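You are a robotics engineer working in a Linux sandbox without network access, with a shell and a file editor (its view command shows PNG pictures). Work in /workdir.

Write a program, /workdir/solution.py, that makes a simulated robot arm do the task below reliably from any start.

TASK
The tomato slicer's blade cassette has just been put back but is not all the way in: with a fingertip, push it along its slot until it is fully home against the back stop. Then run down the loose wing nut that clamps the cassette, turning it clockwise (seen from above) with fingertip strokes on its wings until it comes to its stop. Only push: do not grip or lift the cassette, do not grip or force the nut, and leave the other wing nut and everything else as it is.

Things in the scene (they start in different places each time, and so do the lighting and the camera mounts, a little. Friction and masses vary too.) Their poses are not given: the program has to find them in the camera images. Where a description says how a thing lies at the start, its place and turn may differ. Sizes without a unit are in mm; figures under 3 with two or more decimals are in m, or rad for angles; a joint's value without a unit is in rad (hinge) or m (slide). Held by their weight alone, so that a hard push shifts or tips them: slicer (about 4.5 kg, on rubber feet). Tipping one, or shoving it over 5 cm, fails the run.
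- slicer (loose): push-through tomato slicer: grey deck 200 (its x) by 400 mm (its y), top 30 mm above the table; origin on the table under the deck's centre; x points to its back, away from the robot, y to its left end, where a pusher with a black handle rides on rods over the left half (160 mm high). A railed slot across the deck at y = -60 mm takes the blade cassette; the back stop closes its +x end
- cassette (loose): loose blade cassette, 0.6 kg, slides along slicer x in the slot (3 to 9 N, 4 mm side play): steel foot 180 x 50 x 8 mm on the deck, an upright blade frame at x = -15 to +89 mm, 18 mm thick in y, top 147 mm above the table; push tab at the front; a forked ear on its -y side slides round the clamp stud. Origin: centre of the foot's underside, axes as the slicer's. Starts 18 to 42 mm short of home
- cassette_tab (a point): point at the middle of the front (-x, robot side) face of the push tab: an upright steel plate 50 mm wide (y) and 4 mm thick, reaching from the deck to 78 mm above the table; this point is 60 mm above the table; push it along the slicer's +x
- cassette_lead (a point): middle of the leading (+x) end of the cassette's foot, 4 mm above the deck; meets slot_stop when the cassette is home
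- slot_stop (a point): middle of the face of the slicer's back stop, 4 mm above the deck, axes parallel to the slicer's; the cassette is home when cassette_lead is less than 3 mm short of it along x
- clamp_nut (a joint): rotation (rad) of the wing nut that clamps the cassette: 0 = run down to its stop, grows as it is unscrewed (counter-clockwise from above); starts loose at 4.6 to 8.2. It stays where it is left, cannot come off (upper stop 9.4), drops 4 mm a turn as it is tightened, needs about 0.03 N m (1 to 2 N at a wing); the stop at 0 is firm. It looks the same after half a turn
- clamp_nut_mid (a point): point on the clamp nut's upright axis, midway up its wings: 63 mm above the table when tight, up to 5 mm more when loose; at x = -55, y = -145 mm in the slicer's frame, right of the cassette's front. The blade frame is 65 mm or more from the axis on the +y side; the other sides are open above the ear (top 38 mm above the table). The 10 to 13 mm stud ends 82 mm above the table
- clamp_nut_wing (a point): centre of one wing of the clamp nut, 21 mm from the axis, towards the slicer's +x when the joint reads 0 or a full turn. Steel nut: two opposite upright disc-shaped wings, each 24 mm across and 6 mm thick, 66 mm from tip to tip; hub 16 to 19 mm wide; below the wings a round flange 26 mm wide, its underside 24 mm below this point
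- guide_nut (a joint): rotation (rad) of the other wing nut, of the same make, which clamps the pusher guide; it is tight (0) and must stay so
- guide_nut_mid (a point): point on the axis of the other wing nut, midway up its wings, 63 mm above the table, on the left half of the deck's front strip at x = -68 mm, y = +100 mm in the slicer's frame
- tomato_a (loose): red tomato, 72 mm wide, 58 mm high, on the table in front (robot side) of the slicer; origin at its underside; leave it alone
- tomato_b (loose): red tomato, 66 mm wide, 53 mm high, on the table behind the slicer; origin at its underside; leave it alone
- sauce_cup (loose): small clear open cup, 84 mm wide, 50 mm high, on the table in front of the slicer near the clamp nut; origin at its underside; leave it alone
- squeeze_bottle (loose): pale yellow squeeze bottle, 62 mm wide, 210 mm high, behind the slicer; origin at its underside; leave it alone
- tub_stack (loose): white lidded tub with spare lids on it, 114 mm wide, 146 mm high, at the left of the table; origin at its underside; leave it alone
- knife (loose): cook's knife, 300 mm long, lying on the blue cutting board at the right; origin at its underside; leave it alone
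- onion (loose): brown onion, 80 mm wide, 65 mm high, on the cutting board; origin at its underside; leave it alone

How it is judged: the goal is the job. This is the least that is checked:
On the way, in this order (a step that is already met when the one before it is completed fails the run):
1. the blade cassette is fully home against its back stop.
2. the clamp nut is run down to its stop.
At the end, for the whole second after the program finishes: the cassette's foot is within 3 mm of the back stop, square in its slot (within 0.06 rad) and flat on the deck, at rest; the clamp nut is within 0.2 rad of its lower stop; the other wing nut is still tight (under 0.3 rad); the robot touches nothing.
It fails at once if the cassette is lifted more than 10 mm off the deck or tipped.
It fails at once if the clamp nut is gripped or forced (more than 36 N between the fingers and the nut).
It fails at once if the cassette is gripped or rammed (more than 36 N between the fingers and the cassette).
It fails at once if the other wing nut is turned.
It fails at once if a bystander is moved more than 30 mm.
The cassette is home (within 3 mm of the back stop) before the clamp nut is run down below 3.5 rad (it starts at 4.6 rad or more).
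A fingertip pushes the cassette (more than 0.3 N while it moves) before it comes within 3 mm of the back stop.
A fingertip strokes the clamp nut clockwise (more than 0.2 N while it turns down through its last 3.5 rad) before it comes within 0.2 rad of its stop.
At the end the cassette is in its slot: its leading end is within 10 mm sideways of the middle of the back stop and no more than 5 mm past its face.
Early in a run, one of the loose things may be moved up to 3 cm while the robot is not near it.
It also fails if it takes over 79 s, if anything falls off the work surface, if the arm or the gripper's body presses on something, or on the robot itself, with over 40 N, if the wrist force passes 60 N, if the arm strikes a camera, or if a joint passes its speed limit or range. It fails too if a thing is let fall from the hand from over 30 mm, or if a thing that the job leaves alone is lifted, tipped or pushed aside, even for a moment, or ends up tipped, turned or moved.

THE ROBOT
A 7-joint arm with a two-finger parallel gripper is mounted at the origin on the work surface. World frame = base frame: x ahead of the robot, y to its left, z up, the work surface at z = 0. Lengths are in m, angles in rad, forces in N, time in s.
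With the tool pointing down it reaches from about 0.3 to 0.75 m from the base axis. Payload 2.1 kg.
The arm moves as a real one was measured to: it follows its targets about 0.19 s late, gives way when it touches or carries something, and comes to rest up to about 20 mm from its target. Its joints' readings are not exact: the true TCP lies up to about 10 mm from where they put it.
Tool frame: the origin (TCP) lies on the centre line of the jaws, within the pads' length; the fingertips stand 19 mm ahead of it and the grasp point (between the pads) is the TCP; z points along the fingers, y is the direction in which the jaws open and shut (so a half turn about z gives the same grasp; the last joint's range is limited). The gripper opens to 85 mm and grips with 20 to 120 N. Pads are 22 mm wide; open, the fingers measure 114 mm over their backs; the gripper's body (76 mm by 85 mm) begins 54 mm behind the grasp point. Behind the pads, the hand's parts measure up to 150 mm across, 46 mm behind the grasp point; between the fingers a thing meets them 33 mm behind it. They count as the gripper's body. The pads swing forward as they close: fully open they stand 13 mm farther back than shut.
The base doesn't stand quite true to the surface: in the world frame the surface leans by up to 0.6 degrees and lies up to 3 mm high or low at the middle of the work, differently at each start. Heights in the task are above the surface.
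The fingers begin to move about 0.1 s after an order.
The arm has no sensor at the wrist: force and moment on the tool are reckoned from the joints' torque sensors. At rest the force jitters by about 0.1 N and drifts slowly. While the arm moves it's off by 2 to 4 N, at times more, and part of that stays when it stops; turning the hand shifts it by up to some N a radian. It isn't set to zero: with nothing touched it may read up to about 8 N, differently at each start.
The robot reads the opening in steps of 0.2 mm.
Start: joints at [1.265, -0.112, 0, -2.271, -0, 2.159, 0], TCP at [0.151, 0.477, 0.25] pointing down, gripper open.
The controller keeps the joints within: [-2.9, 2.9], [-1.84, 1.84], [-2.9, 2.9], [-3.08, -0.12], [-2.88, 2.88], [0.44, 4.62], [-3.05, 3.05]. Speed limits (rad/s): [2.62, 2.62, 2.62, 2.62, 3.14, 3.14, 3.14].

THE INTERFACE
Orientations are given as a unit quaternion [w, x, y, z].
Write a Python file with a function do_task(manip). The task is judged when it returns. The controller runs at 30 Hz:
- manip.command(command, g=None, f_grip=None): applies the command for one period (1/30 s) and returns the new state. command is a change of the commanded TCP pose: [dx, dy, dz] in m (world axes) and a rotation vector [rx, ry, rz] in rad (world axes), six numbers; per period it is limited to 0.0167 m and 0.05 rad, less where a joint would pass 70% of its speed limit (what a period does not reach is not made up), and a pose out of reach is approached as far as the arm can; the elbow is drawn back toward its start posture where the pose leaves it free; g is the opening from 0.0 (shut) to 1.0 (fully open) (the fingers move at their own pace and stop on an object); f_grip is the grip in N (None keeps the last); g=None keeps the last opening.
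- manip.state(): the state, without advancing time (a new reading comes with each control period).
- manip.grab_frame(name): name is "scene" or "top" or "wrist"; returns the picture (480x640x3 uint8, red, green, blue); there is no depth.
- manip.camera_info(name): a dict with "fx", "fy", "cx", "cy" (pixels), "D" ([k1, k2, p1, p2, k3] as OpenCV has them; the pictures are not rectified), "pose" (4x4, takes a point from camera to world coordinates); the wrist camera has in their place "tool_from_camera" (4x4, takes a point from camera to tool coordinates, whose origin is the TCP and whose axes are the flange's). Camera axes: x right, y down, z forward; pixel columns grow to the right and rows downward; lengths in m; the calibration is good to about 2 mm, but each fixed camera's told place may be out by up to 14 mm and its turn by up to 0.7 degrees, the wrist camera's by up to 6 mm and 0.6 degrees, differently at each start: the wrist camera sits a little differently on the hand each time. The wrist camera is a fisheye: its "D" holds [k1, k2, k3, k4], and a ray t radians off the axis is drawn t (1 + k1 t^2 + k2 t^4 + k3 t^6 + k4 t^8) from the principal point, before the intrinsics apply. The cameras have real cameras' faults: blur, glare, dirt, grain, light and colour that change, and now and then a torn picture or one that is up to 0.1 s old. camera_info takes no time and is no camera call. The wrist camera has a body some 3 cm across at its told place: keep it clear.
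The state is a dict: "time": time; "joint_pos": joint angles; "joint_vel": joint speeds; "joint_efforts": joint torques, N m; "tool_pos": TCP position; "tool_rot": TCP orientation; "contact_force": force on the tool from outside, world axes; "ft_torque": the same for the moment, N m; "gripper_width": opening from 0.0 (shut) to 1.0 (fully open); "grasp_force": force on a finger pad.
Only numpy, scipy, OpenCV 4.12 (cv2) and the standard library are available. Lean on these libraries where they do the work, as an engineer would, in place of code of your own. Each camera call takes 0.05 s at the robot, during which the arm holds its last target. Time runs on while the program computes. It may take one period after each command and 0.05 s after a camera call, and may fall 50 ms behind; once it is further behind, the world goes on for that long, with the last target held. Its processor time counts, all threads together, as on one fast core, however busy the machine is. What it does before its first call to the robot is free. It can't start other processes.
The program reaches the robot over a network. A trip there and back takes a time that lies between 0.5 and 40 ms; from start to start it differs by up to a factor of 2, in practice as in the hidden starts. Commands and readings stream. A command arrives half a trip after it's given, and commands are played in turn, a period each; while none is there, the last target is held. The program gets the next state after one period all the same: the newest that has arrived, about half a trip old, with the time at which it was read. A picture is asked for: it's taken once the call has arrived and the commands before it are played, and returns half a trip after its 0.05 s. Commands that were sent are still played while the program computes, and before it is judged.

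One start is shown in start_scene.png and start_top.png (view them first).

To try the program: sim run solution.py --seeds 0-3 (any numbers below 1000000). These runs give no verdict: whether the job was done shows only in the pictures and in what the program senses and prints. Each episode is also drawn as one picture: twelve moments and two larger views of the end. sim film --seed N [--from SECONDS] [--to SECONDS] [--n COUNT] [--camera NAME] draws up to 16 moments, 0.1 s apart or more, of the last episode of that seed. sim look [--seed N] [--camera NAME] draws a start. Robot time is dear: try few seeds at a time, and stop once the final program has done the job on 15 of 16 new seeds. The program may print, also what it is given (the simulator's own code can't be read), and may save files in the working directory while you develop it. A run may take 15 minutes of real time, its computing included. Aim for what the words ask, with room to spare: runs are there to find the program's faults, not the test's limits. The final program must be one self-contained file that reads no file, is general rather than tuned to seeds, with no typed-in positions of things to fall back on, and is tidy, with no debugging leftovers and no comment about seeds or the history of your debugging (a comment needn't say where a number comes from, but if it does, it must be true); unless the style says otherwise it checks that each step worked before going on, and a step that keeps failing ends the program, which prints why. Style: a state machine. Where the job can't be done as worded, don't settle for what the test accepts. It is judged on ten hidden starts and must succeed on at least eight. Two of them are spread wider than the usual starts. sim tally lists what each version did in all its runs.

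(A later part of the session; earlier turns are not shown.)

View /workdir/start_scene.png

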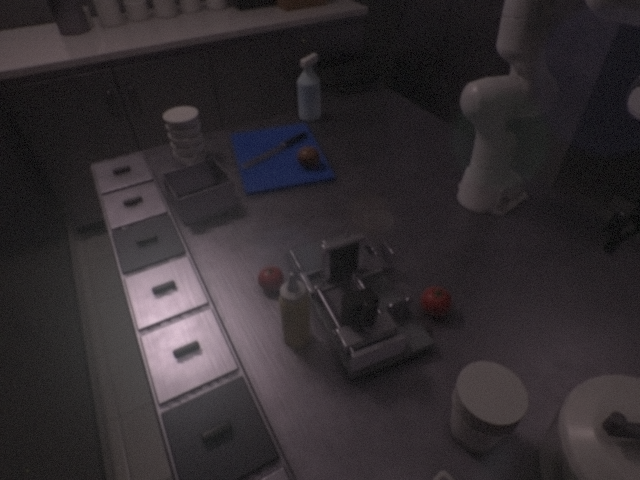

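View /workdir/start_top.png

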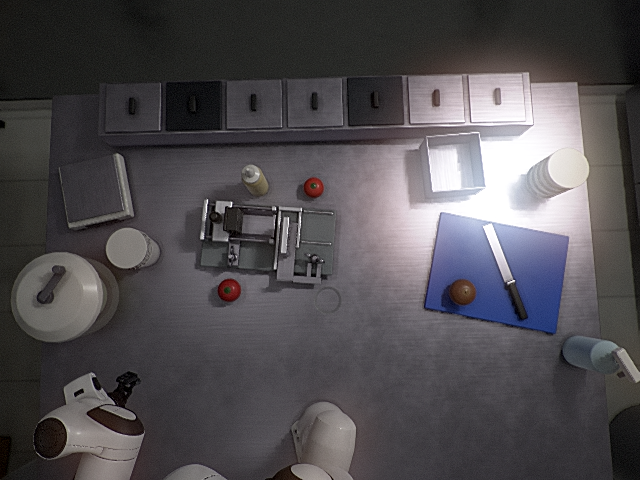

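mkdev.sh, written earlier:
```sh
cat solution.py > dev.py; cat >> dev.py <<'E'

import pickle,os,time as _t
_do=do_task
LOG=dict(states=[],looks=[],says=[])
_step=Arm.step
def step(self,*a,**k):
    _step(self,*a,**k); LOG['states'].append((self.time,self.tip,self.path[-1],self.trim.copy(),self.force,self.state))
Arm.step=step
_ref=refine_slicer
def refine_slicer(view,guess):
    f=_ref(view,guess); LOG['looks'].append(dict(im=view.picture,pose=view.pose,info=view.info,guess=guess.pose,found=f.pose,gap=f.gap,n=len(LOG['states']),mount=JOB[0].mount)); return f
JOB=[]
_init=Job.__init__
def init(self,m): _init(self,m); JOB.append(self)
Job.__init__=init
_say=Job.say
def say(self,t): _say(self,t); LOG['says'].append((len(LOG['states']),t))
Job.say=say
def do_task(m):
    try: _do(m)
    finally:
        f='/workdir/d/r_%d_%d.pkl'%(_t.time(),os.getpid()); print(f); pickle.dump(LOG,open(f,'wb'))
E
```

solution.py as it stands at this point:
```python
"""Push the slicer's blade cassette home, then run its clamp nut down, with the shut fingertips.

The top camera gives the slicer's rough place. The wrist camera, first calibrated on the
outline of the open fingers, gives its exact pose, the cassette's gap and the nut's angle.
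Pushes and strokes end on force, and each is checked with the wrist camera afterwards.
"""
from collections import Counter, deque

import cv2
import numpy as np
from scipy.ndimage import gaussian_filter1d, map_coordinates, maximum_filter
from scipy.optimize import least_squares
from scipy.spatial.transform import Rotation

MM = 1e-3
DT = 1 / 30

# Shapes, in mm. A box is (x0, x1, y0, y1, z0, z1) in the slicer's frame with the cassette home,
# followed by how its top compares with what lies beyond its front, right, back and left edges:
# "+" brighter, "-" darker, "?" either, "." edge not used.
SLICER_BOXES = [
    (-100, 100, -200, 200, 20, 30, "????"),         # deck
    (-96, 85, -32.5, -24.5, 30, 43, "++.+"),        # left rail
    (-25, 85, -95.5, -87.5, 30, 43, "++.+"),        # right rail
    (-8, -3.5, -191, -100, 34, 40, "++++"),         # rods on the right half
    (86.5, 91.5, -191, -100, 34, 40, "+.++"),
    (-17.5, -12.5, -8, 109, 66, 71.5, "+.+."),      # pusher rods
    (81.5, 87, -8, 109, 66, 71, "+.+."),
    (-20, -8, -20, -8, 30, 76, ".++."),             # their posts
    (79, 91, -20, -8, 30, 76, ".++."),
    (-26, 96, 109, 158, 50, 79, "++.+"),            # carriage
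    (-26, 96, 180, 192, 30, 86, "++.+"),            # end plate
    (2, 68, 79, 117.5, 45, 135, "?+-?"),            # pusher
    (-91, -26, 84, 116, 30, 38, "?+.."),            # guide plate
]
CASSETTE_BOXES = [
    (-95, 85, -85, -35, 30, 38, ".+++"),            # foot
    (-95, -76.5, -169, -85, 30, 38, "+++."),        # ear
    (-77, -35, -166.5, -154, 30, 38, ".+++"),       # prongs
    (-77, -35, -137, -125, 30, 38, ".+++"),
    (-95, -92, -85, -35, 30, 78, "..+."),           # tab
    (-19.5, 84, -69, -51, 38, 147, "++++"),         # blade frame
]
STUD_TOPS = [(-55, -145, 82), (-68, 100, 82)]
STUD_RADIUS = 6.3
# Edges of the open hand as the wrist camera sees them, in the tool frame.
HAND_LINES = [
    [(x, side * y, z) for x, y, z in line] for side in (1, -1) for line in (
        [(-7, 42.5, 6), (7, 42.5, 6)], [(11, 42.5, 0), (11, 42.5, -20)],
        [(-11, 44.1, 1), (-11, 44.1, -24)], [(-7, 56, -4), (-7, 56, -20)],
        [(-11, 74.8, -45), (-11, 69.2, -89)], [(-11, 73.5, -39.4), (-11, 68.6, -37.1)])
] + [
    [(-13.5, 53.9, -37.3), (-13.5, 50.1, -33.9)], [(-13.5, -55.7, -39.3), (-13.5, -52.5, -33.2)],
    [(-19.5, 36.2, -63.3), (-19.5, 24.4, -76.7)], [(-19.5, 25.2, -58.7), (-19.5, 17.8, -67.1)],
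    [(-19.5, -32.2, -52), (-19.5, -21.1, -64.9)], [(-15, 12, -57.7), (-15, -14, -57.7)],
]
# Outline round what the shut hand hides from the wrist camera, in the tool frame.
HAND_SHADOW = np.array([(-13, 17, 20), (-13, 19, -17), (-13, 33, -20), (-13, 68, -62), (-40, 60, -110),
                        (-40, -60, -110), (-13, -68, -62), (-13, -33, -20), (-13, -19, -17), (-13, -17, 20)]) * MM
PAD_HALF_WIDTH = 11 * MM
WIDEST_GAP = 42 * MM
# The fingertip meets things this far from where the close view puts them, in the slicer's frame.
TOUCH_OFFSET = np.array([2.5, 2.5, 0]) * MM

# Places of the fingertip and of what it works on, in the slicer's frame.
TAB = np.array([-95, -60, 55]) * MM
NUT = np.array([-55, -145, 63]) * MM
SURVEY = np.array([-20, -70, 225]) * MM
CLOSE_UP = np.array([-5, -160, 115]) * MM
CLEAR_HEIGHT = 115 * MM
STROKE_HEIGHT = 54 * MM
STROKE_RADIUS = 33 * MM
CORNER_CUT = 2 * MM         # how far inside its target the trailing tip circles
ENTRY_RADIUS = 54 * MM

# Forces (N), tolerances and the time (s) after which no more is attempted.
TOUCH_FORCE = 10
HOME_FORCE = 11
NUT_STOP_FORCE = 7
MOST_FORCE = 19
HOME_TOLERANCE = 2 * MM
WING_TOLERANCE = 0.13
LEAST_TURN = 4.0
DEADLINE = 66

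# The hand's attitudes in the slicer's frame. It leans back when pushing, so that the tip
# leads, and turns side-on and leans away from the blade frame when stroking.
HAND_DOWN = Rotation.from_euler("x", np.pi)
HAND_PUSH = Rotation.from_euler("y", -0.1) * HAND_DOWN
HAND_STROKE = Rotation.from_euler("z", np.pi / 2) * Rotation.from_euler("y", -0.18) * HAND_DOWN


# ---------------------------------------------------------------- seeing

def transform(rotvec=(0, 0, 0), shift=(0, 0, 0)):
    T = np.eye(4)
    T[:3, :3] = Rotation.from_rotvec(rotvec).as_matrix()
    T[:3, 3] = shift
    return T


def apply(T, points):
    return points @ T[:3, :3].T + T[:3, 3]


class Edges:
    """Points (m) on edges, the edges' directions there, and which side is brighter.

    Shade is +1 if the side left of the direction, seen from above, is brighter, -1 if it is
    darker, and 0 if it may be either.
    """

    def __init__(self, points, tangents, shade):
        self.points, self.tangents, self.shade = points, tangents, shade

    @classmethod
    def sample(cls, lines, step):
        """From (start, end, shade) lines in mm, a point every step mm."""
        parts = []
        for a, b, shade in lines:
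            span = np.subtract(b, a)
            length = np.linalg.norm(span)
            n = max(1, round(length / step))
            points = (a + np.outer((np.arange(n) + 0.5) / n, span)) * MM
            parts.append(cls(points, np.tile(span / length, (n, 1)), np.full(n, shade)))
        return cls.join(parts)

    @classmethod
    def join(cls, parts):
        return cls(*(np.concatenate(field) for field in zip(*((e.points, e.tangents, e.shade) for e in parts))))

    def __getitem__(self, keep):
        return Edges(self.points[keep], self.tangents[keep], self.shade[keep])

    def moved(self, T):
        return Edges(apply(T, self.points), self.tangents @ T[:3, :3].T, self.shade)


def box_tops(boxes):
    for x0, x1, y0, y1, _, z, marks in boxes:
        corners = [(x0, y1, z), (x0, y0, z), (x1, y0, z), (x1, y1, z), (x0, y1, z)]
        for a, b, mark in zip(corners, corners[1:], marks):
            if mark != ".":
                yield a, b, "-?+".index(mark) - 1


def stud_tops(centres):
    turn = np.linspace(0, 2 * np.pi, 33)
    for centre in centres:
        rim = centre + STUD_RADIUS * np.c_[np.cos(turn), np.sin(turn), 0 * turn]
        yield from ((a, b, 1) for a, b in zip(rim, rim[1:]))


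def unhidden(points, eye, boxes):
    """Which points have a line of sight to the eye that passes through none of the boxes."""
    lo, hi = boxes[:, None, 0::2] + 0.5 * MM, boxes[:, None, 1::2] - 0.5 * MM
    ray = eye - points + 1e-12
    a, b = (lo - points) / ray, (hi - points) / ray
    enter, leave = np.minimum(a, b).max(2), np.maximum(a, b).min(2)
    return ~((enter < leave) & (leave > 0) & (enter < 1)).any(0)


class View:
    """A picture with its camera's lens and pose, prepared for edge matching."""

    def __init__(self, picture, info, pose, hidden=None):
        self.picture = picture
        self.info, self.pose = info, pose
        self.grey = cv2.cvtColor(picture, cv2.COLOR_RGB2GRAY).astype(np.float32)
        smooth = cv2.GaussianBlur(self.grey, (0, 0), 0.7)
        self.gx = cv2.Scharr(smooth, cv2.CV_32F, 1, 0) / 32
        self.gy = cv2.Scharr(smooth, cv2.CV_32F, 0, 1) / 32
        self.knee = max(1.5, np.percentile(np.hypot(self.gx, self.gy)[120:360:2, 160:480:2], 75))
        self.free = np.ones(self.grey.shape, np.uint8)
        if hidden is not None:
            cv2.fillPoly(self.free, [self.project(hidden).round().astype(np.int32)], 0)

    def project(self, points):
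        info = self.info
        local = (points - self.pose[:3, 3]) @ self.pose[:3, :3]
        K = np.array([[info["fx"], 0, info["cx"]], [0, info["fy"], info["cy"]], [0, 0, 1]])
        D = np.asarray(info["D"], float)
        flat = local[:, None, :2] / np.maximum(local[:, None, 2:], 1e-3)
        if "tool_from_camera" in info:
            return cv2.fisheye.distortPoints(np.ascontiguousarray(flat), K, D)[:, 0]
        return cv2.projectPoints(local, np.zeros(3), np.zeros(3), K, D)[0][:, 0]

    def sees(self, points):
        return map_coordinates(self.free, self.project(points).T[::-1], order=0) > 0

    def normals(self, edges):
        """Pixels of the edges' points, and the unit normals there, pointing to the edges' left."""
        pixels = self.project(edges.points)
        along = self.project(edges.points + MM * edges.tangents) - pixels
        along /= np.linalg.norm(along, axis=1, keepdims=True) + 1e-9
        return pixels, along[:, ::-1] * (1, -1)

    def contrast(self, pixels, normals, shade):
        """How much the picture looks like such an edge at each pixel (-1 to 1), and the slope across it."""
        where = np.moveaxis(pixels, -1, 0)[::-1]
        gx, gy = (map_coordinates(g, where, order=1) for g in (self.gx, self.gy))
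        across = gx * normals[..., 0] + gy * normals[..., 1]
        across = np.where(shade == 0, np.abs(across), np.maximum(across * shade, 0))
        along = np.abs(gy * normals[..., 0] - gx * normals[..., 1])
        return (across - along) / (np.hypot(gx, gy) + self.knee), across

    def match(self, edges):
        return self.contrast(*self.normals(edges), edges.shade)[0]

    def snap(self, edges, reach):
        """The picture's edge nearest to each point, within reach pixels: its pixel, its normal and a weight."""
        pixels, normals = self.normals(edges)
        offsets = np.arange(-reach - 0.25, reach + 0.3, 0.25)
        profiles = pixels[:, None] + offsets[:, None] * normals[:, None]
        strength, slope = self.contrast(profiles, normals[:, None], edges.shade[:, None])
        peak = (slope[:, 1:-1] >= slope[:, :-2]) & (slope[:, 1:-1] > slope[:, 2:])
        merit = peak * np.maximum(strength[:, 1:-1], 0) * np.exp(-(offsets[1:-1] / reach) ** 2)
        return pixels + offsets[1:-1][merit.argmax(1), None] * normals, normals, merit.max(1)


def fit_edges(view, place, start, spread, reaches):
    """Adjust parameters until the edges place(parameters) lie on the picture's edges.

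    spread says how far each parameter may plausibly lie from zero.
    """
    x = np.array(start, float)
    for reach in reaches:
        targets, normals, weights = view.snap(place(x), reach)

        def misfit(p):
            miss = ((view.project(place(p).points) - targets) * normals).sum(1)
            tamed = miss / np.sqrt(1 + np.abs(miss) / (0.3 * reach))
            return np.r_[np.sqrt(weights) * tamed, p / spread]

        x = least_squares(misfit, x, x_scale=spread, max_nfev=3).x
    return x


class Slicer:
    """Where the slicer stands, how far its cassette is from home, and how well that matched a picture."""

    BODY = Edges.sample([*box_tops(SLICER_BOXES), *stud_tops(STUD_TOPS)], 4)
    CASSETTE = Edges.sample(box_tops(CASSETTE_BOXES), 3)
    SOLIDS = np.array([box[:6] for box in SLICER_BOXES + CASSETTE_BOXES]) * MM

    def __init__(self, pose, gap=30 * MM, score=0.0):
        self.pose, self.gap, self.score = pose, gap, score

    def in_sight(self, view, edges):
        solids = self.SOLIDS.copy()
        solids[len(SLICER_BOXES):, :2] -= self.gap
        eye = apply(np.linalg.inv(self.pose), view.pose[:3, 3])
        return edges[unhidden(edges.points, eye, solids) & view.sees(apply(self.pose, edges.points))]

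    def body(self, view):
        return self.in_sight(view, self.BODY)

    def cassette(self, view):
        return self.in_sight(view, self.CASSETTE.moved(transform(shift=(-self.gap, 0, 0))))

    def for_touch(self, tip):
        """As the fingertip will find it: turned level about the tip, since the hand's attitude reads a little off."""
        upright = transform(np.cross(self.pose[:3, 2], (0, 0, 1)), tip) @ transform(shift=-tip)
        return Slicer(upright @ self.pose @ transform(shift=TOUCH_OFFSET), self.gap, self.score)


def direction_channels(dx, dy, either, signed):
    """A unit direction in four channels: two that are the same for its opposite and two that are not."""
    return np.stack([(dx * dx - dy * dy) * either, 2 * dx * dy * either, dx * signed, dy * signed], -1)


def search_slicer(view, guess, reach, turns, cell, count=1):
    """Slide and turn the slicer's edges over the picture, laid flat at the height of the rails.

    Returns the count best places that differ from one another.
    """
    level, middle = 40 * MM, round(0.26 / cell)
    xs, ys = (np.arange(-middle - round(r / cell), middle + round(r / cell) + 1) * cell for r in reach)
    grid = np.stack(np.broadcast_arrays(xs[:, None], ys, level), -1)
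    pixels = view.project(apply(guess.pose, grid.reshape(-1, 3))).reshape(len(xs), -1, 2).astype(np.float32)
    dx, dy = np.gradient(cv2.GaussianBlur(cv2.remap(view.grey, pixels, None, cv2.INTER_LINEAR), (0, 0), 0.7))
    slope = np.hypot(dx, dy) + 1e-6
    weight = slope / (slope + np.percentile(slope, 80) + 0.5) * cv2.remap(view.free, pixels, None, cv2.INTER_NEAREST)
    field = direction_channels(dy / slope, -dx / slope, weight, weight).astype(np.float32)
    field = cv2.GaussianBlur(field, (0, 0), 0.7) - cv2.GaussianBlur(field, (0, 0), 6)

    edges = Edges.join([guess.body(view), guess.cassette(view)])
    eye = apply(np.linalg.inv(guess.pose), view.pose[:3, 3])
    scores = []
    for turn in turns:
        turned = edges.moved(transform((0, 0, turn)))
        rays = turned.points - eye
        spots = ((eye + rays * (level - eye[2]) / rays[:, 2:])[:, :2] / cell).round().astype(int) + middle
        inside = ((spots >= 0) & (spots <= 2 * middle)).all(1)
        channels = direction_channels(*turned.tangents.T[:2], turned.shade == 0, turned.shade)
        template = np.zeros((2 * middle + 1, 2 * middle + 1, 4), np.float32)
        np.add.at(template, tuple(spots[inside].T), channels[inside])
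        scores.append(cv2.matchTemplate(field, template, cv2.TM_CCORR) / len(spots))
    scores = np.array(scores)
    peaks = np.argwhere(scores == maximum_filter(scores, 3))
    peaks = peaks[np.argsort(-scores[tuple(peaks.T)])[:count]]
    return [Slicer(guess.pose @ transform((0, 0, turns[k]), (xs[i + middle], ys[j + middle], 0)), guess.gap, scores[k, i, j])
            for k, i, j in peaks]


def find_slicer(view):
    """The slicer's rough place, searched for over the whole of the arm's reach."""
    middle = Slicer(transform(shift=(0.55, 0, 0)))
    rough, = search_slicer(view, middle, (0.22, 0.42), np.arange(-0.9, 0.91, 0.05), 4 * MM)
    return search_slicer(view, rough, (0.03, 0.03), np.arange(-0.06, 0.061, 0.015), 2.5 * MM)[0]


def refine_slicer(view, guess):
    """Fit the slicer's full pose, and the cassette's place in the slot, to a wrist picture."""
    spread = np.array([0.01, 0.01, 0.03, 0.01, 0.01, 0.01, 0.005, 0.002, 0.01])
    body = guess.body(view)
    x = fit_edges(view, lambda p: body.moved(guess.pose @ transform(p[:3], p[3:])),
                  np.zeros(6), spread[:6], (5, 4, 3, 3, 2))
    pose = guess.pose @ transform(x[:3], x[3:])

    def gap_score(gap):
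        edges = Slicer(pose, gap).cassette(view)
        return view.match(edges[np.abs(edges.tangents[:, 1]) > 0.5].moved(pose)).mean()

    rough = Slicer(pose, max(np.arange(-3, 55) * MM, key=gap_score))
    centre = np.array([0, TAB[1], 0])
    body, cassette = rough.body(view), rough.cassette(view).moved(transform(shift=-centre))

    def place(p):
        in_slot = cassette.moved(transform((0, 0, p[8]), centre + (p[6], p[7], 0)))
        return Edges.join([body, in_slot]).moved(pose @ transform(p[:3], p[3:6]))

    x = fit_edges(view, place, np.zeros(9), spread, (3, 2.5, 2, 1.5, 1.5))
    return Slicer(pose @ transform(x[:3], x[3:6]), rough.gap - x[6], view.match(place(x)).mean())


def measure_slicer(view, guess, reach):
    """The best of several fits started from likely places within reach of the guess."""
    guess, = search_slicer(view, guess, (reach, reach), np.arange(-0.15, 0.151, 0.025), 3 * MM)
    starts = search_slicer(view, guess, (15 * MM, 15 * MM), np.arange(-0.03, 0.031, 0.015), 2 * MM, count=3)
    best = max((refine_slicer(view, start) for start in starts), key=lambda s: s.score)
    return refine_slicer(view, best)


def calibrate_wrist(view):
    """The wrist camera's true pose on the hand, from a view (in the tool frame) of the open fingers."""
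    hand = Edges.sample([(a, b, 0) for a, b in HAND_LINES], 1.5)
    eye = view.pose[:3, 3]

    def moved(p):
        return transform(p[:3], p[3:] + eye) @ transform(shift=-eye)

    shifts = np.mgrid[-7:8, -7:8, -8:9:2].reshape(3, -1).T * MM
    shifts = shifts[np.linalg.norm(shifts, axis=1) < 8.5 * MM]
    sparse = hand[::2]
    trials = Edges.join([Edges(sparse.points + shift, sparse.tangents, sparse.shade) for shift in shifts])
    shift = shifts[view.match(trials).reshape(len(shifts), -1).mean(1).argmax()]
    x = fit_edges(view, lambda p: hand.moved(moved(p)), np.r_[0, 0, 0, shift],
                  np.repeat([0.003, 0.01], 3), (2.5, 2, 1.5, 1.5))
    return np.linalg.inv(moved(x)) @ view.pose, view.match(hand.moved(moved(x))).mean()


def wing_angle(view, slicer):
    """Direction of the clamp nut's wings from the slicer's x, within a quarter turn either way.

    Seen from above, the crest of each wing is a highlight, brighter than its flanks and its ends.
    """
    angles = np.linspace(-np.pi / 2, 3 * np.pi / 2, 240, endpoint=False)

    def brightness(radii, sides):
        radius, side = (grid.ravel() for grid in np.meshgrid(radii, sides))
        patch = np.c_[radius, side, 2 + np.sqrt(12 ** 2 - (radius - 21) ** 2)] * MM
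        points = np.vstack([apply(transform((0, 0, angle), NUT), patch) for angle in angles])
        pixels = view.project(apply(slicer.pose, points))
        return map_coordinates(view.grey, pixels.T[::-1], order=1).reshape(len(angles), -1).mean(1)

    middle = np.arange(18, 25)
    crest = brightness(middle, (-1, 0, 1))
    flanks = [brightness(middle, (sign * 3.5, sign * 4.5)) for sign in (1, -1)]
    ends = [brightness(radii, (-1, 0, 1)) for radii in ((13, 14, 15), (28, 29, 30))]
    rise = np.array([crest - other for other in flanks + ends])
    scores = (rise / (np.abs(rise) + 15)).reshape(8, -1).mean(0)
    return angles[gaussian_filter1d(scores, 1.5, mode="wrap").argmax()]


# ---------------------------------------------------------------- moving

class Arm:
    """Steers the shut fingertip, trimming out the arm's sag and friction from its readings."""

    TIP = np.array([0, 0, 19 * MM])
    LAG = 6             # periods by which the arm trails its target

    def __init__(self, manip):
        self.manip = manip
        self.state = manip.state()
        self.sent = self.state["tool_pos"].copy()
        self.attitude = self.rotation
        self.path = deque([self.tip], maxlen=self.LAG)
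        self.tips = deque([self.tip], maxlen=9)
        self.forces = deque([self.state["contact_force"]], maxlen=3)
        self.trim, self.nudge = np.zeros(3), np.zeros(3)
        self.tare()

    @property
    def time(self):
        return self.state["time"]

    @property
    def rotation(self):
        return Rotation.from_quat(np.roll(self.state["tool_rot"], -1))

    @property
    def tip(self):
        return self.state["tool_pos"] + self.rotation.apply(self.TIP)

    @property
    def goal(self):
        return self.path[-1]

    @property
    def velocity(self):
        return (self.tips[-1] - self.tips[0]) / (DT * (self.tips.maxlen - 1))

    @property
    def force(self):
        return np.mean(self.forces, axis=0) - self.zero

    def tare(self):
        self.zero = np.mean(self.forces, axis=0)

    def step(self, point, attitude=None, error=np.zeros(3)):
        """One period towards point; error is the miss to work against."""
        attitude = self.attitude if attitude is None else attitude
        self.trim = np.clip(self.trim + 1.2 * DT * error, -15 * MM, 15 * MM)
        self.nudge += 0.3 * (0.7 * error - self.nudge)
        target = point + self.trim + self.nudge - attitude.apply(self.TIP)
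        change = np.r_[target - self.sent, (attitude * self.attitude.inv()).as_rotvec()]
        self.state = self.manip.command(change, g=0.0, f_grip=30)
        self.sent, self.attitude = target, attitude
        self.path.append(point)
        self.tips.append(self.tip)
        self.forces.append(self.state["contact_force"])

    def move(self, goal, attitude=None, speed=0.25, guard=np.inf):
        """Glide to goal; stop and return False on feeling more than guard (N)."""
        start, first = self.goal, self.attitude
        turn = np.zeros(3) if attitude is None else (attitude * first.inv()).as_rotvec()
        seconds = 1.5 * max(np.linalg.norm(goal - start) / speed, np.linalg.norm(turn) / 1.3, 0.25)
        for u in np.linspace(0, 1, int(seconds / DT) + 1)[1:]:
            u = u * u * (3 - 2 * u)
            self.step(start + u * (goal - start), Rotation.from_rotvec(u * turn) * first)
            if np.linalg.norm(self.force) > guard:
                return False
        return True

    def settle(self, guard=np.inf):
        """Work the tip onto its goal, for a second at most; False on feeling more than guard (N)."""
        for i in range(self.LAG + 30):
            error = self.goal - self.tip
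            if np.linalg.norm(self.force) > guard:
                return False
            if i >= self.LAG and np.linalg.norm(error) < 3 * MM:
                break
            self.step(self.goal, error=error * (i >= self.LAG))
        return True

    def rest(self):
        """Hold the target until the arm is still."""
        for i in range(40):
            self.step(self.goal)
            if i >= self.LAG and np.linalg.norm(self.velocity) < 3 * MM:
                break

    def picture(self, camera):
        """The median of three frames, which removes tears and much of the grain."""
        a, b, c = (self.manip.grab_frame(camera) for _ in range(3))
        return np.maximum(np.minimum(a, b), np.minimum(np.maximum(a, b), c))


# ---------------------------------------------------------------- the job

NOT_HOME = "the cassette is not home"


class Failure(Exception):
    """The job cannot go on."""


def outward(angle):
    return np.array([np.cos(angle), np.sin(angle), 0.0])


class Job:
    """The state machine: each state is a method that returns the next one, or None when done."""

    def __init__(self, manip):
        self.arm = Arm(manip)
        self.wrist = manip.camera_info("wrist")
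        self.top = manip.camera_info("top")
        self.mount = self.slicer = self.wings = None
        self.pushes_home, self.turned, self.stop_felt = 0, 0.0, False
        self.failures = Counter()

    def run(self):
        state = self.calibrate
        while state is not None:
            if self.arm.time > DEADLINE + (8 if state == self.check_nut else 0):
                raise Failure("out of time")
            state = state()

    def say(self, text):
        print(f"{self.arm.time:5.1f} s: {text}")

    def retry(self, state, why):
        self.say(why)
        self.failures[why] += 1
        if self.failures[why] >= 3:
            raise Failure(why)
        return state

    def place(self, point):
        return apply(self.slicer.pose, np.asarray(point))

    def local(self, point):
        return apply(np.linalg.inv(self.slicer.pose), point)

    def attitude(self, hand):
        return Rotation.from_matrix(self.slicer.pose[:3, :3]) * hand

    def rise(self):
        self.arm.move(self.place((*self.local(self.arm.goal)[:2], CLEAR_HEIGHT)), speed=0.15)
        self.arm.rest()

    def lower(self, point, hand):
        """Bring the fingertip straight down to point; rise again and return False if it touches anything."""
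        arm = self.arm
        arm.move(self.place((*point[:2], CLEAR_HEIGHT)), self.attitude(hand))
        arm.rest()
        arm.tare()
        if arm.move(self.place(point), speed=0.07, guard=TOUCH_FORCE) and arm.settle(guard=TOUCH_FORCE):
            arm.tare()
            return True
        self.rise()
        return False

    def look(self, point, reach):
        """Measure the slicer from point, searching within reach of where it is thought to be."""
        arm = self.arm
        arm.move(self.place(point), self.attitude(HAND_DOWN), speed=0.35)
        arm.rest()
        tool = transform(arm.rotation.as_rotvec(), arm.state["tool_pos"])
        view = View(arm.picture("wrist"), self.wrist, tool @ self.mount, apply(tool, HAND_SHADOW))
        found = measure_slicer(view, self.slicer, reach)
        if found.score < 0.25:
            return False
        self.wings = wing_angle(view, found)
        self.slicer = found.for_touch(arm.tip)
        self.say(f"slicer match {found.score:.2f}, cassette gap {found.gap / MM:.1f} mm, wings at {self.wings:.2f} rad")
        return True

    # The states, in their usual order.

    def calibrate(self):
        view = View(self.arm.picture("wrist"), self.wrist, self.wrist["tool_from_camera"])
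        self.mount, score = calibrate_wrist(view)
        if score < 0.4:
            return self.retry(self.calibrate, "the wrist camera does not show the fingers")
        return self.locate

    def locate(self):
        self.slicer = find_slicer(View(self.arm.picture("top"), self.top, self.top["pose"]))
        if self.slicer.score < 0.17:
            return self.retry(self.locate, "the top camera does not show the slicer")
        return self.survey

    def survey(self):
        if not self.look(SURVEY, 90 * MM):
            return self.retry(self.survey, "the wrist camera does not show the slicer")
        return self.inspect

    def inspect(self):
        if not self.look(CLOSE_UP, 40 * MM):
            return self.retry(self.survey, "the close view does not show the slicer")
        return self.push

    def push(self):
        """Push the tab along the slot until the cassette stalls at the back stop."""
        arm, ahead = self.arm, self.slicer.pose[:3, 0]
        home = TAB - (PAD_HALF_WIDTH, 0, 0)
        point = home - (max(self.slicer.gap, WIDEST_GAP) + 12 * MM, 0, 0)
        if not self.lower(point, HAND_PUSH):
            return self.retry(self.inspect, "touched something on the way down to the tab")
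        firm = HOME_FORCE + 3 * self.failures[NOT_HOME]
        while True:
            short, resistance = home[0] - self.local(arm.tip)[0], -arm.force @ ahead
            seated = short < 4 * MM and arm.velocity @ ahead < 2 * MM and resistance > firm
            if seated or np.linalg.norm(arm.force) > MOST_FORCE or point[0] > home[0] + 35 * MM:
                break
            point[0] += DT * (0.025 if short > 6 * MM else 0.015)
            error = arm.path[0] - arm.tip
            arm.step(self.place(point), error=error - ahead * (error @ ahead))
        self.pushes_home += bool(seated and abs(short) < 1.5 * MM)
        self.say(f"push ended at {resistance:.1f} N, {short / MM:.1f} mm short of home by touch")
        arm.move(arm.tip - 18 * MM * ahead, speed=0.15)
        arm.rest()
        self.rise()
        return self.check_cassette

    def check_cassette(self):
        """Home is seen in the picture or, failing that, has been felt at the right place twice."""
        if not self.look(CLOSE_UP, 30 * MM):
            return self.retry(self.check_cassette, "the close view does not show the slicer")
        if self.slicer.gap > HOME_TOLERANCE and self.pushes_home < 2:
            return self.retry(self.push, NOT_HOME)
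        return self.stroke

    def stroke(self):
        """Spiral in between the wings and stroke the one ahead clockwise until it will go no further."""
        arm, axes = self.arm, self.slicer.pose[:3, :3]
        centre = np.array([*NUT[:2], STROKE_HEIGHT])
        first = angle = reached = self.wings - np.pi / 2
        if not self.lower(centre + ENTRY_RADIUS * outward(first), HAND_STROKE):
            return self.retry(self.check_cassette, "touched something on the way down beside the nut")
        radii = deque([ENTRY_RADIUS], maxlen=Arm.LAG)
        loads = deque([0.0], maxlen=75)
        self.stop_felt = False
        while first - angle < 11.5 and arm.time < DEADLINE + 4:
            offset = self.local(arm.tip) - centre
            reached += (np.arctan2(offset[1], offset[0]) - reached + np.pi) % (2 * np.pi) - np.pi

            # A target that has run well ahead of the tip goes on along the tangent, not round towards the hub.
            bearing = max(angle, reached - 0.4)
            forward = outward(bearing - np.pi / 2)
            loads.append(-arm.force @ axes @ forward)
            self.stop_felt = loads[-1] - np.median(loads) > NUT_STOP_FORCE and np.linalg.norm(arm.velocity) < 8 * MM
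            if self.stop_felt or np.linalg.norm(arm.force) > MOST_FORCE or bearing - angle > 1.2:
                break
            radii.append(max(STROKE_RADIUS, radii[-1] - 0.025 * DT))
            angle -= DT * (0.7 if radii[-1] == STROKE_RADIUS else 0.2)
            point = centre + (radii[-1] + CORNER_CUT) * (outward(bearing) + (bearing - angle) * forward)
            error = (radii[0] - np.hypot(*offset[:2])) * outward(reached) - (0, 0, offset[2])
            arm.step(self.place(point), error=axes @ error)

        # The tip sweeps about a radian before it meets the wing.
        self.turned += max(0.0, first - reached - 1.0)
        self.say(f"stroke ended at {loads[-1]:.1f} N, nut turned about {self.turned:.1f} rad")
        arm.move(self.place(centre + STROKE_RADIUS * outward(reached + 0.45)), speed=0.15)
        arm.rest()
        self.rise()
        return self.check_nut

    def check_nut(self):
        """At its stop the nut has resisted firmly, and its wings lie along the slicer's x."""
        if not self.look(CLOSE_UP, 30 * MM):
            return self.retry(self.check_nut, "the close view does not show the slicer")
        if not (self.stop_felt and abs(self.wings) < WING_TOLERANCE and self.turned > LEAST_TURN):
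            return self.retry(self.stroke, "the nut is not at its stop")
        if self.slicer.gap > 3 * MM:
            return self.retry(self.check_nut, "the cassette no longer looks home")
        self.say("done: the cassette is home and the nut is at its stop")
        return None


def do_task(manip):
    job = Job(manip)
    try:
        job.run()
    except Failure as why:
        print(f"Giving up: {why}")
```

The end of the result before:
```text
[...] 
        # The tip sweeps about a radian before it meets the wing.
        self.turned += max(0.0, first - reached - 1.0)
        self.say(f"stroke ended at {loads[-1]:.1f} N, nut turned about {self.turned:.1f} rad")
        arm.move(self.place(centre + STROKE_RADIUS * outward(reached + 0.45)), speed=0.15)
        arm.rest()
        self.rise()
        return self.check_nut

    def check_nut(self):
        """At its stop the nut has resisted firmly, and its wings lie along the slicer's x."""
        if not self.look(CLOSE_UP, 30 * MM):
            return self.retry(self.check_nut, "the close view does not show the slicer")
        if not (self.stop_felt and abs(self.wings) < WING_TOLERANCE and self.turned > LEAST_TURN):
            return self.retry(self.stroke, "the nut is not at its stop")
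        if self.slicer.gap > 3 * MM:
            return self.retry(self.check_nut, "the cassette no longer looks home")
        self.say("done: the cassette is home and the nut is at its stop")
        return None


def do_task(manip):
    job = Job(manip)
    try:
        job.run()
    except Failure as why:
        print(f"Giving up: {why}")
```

```bash
cd /workdir; python3 - <<'E'
s=open('solution.py').read()
s=s.replace('        self.picture = picture\n','').replace('first - angle < 11.5','first - angle < LONGEST_STROKE').replace('DEADLINE = 66','DEADLINE = 63')
s=s.replace('''ENTRY_RADIUS = 54 * MM
''','''ENTRY_RADIUS = 54 * MM
FREE_SWEEP = 1.25           # rad that the tip circles before it meets the wing
LONGEST_STROKE = 13         # rad
''').replace('''        # The tip sweeps about a radian before it meets the wing.
''','').replace('reached - 1.0)','reached - FREE_SWEEP)')
s=s.replace('''    return [Slicer(guess.pose @ transform((0, 0, turns[k]), (xs[i + middle], ys[j + middle], 0)), guess.gap, scores[k, i, j])
            for k, i, j in peaks]''','''    return [Slicer(guess.pose @ transform((0, 0, turns[k]), (xs[i + middle], ys[j + middle], 0)),
                   guess.gap, scores[k, i, j]) for k, i, j in peaks]''')
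open('solution.py','w').write(s)
E
sim run solution.py --seeds 100-107 | grep -v -e printed
```

```text
seed 100: ran (41.98 s, 2.62 s of it while the program computed)
  peaks (forces smoothed over 0.04 s; joint_speed as a share of its limit): {'wrist_N': 13.0, 'joint_speed': 0.52}
      3.8 s: slicer match 0.48, cassette gap 18.0 mm, wings at 0.79 rad
      5.9 s: slicer match 0.46, cassette gap 19.7 mm, wings at 0.79 rad
     13.7 s: push ended at 11.1 N, 1.1 mm short of home by touch
     17.6 s: slicer match 0.43, cassette gap 1.1 mm, wings at 0.79 rad
     35.2 s: stroke ended at 9.3 N, nut turned about 7.0 rad
     39.9 s: slicer match 0.45, cassette gap 0.7 mm, wings at 0.00 rad
     39.9 s: done: the cassette is home and the nut is at its stop
seed 101: ran (45.61 s, 2.54 s of it while the program computed)
  peaks (forces smoothed over 0.04 s; joint_speed as a share of its limit): {'wrist_N': 12.5, 'joint_speed': 0.49}
      4.2 s: slicer match 0.50, cassette gap 34.1 mm, wings at -1.34 rad
      6.4 s: slicer match 0.48, cassette gap 34.6 mm, wings at -1.34 rad
     14.2 s: push ended at 11.0 N, -1.8 mm short of home by touch
     18.5 s: slicer match 0.42, cassette gap 0.4 mm, wings at -1.34 rad
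     38.7 s: stroke ended at 9.3 N, nut turned about 7.9 rad
     43.6 s: slicer match 0.43, cassette gap 0.1 mm, wings at 0.00 rad
     43.6 s: done: the cassette is home and the nut is at its stop
seed 102: ran (45.89 s, 2.58 s of it while the program computed)
  peaks (forces smoothed over 0.04 s; joint_speed as a share of its limit): {'wrist_N': 11.72, 'joint_speed': 0.49}
      5.0 s: slicer match 0.57, cassette gap 25.6 mm, wings at -1.26 rad
      7.2 s: slicer match 0.46, cassette gap 25.8 mm, wings at -1.23 rad
     14.8 s: push ended at 11.1 N, -1.4 mm short of home by touch
     18.8 s: slicer match 0.45, cassette gap 0.2 mm, wings at -1.23 rad
     39.3 s: stroke ended at 10.4 N, nut turned about 8.0 rad
     43.9 s: slicer match 0.45, cassette gap 0.7 mm, wings at 0.00 rad
     43.9 s: done: the cassette is home and the nut is at its stop
seed 103: ran (44.68 s, 2.59 s of it while the program computed)
  peaks (forces smoothed over 0.04 s; joint_speed as a share of its limit): {'wrist_N': 11.98, 'joint_speed': 0.56}
      5.2 s: slicer match 0.56, cassette gap 20.3 mm, wings at 0.84 rad
      7.5 s: slicer match 0.47, cassette gap 21.8 mm, wings at 0.84 rad
     15.3 s: push ended at 11.1 N, -2.2 mm short of home by touch
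     19.4 s: slicer match 0.45, cassette gap 1.4 mm, wings at 0.81 rad
     37.8 s: stroke ended at 10.0 N, nut turned about 7.0 rad
     42.7 s: slicer match 0.47, cassette gap 0.9 mm, wings at 0.00 rad
     42.7 s: done: the cassette is home and the nut is at its stop
seed 104: ran (43.01 s, 2.47 s of it while the program computed)
  peaks (forces smoothed over 0.04 s; joint_speed as a share of its limit): {'wrist_N': 13.1, 'joint_speed': 0.49}
      4.1 s: slicer match 0.55, cassette gap 31.5 mm, wings at 0.63 rad
      6.2 s: slicer match 0.45, cassette gap 33.3 mm, wings at 0.63 rad
     13.9 s: push ended at 11.1 N, -0.7 mm short of home by touch
     18.3 s: slicer match 0.42, cassette gap 0.2 mm, wings at 0.63 rad
     36.7 s: stroke ended at 8.9 N, nut turned about 6.8 rad
     41.0 s: slicer match 0.40, cassette gap 0.2 mm, wings at 0.00 rad
     41.0 s: done: the cassette is home and the nut is at its stop
seed 105: ran (42.74 s, 2.58 s of it while the program computed)
  peaks (forces smoothed over 0.04 s; joint_speed as a share of its limit): {'wrist_N': 13.1, 'joint_speed': 0.49}
      4.1 s: slicer match 0.52, cassette gap 32.7 mm, wings at 0.50 rad
      6.4 s: slicer match 0.49, cassette gap 32.8 mm, wings at 0.52 rad
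     14.0 s: push ended at 11.1 N, -1.0 mm short of home by touch
     18.3 s: slicer match 0.48, cassette gap 0.8 mm, wings at 0.50 rad
     36.4 s: stroke ended at 11.2 N, nut turned about 6.7 rad
     40.7 s: slicer match 0.48, cassette gap 1.0 mm, wings at 0.03 rad
     40.7 s: done: the cassette is home and the nut is at its stop
seed 106: ran (42.73 s, 2.56 s of it while the program computed)
  peaks (forces smoothed over 0.04 s; joint_speed as a share of its limit): {'wrist_N': 12.69, 'joint_speed': 0.49}
      5.1 s: slicer match 0.52, cassette gap 18.4 mm, wings at -0.52 rad
      7.3 s: slicer match 0.54, cassette gap 19.0 mm, wings at -0.52 rad
     15.0 s: push ended at 11.2 N, -1.3 mm short of home by touch
     19.1 s: slicer match 0.57, cassette gap 0.9 mm, wings at -0.52 rad
     36.1 s: stroke ended at 8.3 N, nut turned about 5.7 rad
     40.7 s: slicer match 0.56, cassette gap 0.9 mm, wings at 0.00 rad
     40.7 s: done: the cassette is home and the nut is at its stop
seed 107: ran (41.05 s, 2.62 s of it while the program computed)
  peaks (forces smoothed over 0.04 s; joint_speed as a share of its limit): {'wrist_N': 12.95, 'joint_speed': 0.51}
      4.5 s: slicer match 0.51, cassette gap 29.7 mm, wings at -1.10 rad
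      7.0 s: slicer match 0.44, cassette gap 30.5 mm, wings at -1.07 rad
     14.9 s: push ended at 11.2 N, -2.8 mm short of home by touch
     18.9 s: slicer match 0.43, cassette gap 0.7 mm, wings at -1.05 rad
     34.4 s: stroke ended at 9.4 N, nut turned about 5.1 rad
     39.0 s: slicer match 0.44, cassette gap -0.0 mm, wings at 0.00 rad
     39.0 s: done: the cassette is home and the nut is at its stop
seed 100 drawn, picture: /workdir/pics/film_45_100.png
seed 101 drawn, picture: /workdir/pics/film_45_101.png
seed 102 drawn, picture: /workdir/pics/film_45_102.png
seed 103 drawn, picture: /workdir/pics/film_45_103.png
seed 104 drawn, picture: /workdir/pics/film_45_104.png
seed 105 drawn, picture: /workdir/pics/film_45_105.png
seed 106 drawn, picture: /workdir/pics/film_45_106.png
seed 107 drawn, picture: /workdir/pics/film_45_107.png
8 run
```

```bash
cd /workdir; sim film --seed 102 --from 25 --to 40 --n 12 --camera wrist; sim run solution.py --seeds 108-115 | grep -v -e printed -e drawn
```

View /workdir/pics/film_45_107.png

```text
picture: /workdir/pics/part_1_102.png
seed 108: ran (42.21 s, 2.55 s of it while the program computed)
  peaks (forces smoothed over 0.04 s; joint_speed as a share of its limit): {'wrist_N': 12.89, 'joint_speed': 0.49}
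      4.5 s: slicer match 0.52, cassette gap 36.2 mm, wings at -0.10 rad
      6.7 s: slicer match 0.51, cassette gap 36.6 mm, wings at -0.08 rad
     14.3 s: push ended at 11.0 N, -1.1 mm short of home by touch
     18.4 s: slicer match 0.48, cassette gap 0.6 mm, wings at -0.08 rad
     35.9 s: stroke ended at 9.8 N, nut turned about 6.1 rad
     40.2 s: slicer match 0.48, cassette gap 0.3 mm, wings at 0.03 rad
     40.2 s: done: the cassette is home and the nut is at its stop
seed 109: ran (41.55 s, 2.52 s of it while the program computed)
  peaks (forces smoothed over 0.04 s; joint_speed as a share of its limit): {'wrist_N': 11.94, 'joint_speed': 0.51}
      4.0 s: slicer match 0.52, cassette gap 26.4 mm, wings at 0.26 rad
      6.1 s: slicer match 0.49, cassette gap 28.0 mm, wings at 0.26 rad
     13.8 s: push ended at 11.2 N, -0.8 mm short of home by touch
     17.9 s: slicer match 0.47, cassette gap 0.5 mm, wings at 0.26 rad
     35.3 s: stroke ended at 8.9 N, nut turned about 6.4 rad
     39.6 s: slicer match 0.46, cassette gap 0.2 mm, wings at 0.00 rad
     39.6 s: done: the cassette is home and the nut is at its stop
seed 110: ran (40.0 s, 2.54 s of it while the program computed)
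  peaks (forces smoothed over 0.04 s; joint_speed as a share of its limit): {'wrist_N': 14.01, 'joint_speed': 0.5}
      3.8 s: slicer match 0.55, cassette gap 35.9 mm, wings at -1.34 rad
      5.9 s: slicer match 0.46, cassette gap 36.5 mm, wings at -1.34 rad
     13.7 s: push ended at 11.1 N, -1.4 mm short of home by touch
     18.0 s: slicer match 0.44, cassette gap 0.2 mm, wings at -1.34 rad
     33.7 s: stroke ended at 8.6 N, nut turned about 4.9 rad
     38.0 s: slicer match 0.44, cassette gap 0.3 mm, wings at 0.00 rad
     38.0 s: done: the cassette is home and the nut is at its stop
seed 111: ran (41.63 s, 2.58 s of it while the program computed)
  peaks (forces smoothed over 0.04 s; joint_speed as a share of its limit): {'wrist_N': 13.58, 'joint_speed': 0.5}
      4.6 s: slicer match 0.49, cassette gap 22.9 mm, wings at -0.81 rad
      7.2 s: slicer match 0.50, cassette gap 23.9 mm, wings at -0.81 rad
     15.7 s: push ended at 11.0 N, -2.5 mm short of home by touch
     19.4 s: slicer match 0.45, cassette gap -0.0 mm, wings at -0.81 rad
     35.1 s: stroke ended at 10.3 N, nut turned about 5.4 rad
     39.6 s: slicer match 0.45, cassette gap 0.2 mm, wings at 0.00 rad
     39.6 s: done: the cassette is home and the nut is at its stop
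seed 112: ran (41.48 s, 2.52 s of it while the program computed)
  peaks (forces smoothed over 0.04 s; joint_speed as a share of its limit): {'wrist_N': 13.14, 'joint_speed': 0.5}
      4.8 s: slicer match 0.54, cassette gap 40.3 mm, wings at -0.55 rad
      7.0 s: slicer match 0.53, cassette gap 40.8 mm, wings at -0.55 rad
     14.9 s: push ended at 11.1 N, -0.4 mm short of home by touch
     18.9 s: slicer match 0.54, cassette gap 0.7 mm, wings at -0.55 rad
     35.2 s: stroke ended at 9.0 N, nut turned about 5.6 rad
     39.5 s: slicer match 0.51, cassette gap 0.3 mm, wings at 0.03 rad
     39.5 s: done: the cassette is home and the nut is at its stop
seed 113: ran (41.74 s, 2.58 s of it while the program computed)
  peaks (forces smoothed over 0.04 s; joint_speed as a share of its limit): {'wrist_N': 12.51, 'joint_speed': 0.54}
      5.1 s: slicer match 0.51, cassette gap 30.8 mm, wings at -1.52 rad
      7.4 s: slicer match 0.41, cassette gap 32.6 mm, wings at -1.52 rad
     15.1 s: push ended at 11.0 N, -2.2 mm short of home by touch
     19.2 s: slicer match 0.37, cassette gap 1.3 mm, wings at -1.52 rad
     34.8 s: stroke ended at 10.1 N, nut turned about 4.7 rad
     39.7 s: slicer match 0.40, cassette gap 1.0 mm, wings at 0.00 rad
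     39.7 s: done: the cassette is home and the nut is at its stop
seed 114: ran (45.17 s, 2.51 s of it while the program computed)
  peaks (forces smoothed over 0.04 s; joint_speed as a share of its limit): {'wrist_N': 15.36, 'joint_speed': 0.5}
      4.3 s: slicer match 0.54, cassette gap 27.4 mm, wings at 1.54 rad
      6.8 s: slicer match 0.53, cassette gap 28.2 mm, wings at 1.54 rad
     14.8 s: push ended at 11.2 N, -1.5 mm short of home by touch
     18.9 s: slicer match 0.50, cassette gap 1.3 mm, wings at 1.54 rad
     38.6 s: stroke ended at 10.5 N, nut turned about 7.7 rad
     43.1 s: slicer match 0.50, cassette gap 1.0 mm, wings at 0.03 rad
     43.1 s: done: the cassette is home and the nut is at its stop
seed 115: ran (41.28 s, 2.57 s of it while the program computed)
  peaks (forces smoothed over 0.04 s; joint_speed as a share of its limit): {'wrist_N': 11.58, 'joint_speed': 0.52}
      4.3 s: slicer match 0.55, cassette gap 41.4 mm, wings at -0.89 rad
      6.8 s: slicer match 0.49, cassette gap 41.7 mm, wings at -0.63 rad
     14.5 s: push ended at 11.1 N, -1.7 mm short of home by touch
     18.6 s: slicer match 0.43, cassette gap -0.3 mm, wings at -0.60 rad
     34.6 s: stroke ended at 9.7 N, nut turned about 5.6 rad
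     39.3 s: slicer match 0.46, cassette gap 0.3 mm, wings at 0.00 rad
     39.3 s: done: the cassette is home and the nut is at its stop
8 run
```

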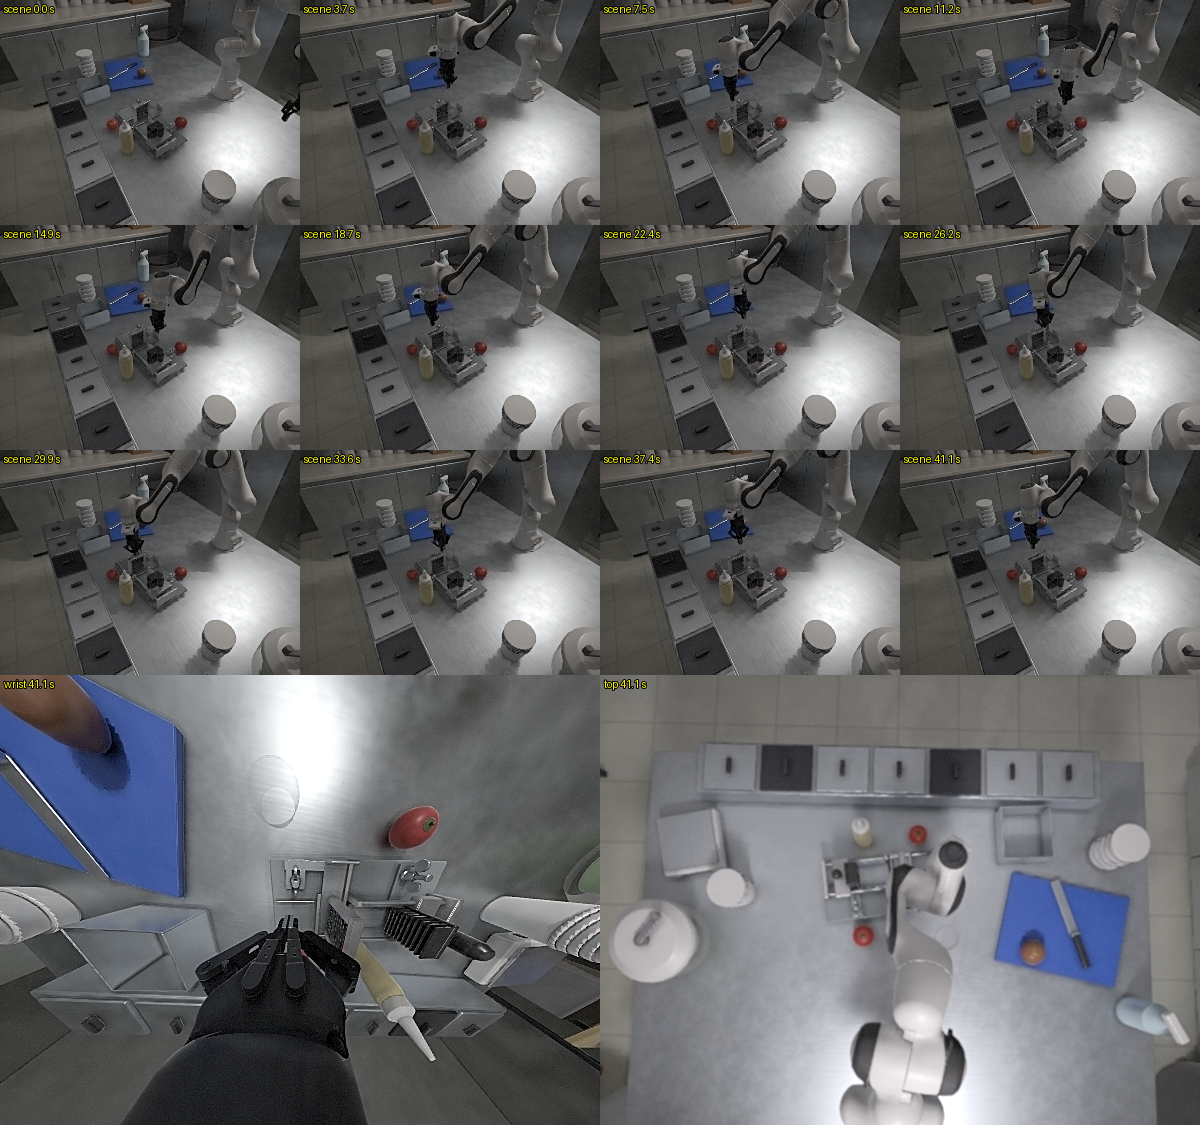

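View /workdir/pics/part_1_102.png

```bash
cd /workdir; sim tally; mkdir -p dev_files; mv p0.py p1.py v?.py vt.py ba*.py g?.py t?.py dv.py lg.py st.py per.py dev.py mkdev.sh o?.txt a*.png r?.png d dev_files/; rm -rf __pycache__; ls; grep -n -i -E "seed|open\(|pickle|debug" solution.py
```

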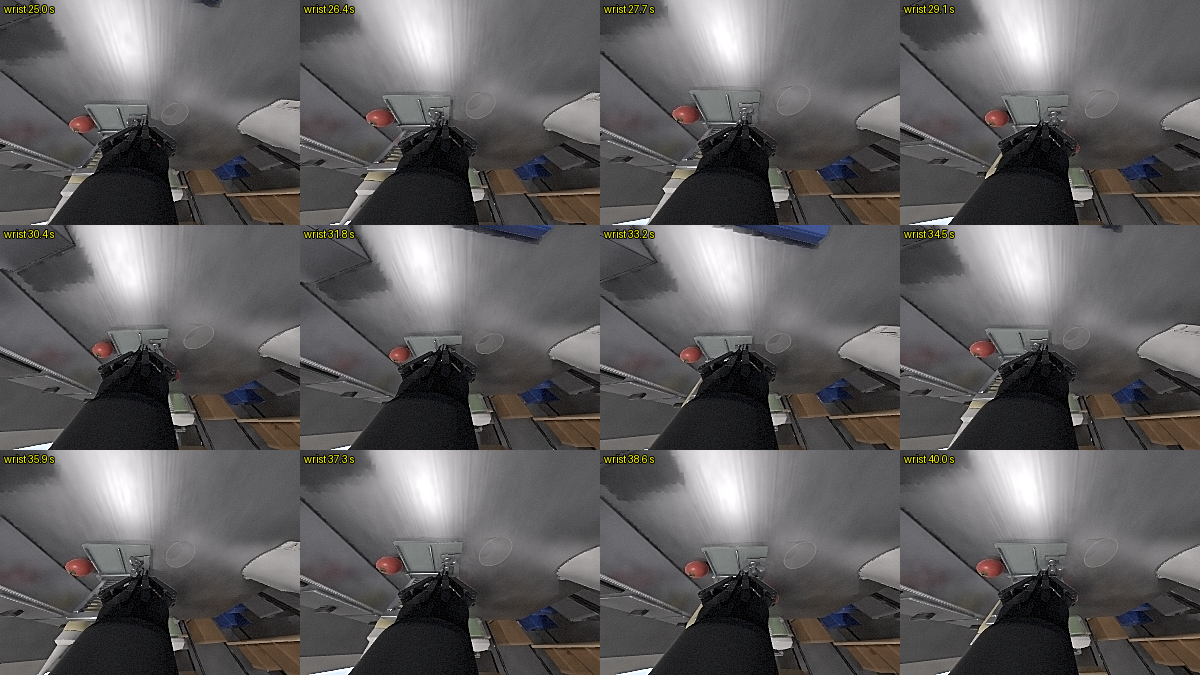

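```text
version 1, p0.py: 1 runs, on seeds 0; peak wrist force 0 N, highest fall 0 mm, largest shift of a thing to be left alone 0 mm
version 2, p1.py: 1 runs, on seeds 0; peak wrist force 2 N, highest fall 0 mm, largest shift of a thing to be left alone 0 mm
version 3, p0.py: 12 runs, on seeds 1-12; peak wrist force 0 N, highest fall 0 mm, largest shift of a thing to be left alone 0 mm
version 4, dev.py: 1 runs, on seeds 0; peak wrist force 25 N, highest fall 0 mm, largest shift of a thing to be left alone 0 mm
version 5, dev.py: 1 runs, on seeds 1; peak wrist force 13 N, highest fall 0 mm, largest shift of a thing to be left alone 0 mm
version 6, dev.py: 12 runs, on seeds 2-13; peak wrist force 2 N, highest fall 0 mm, largest shift of a thing to be left alone 0 mm
version 7, dev.py: 2 runs, on seeds 1-2; peak wrist force 13 N, highest fall 0 mm, largest shift of a thing to be left alone 0 mm
version 8, dev.py: 6 runs, on seeds 3-8; peak wrist force 16 N, highest fall 0 mm, largest shift of a thing to be left alone 0 mm
version 9, dev.py: 1 runs, on seeds 5; peak wrist force 12 N, highest fall 0 mm, largest shift of a thing to be left alone 0 mm
version 10, solution.py as it stands: 16 runs, on seeds 100-115; peak wrist force 15 N, highest fall 0 mm, largest shift of a thing to be left alone 0 mm
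dev_files
pics
solution.py
start_scene.png
start_top.png
mv: cannot stat 'vt.py': No such file or directory
```

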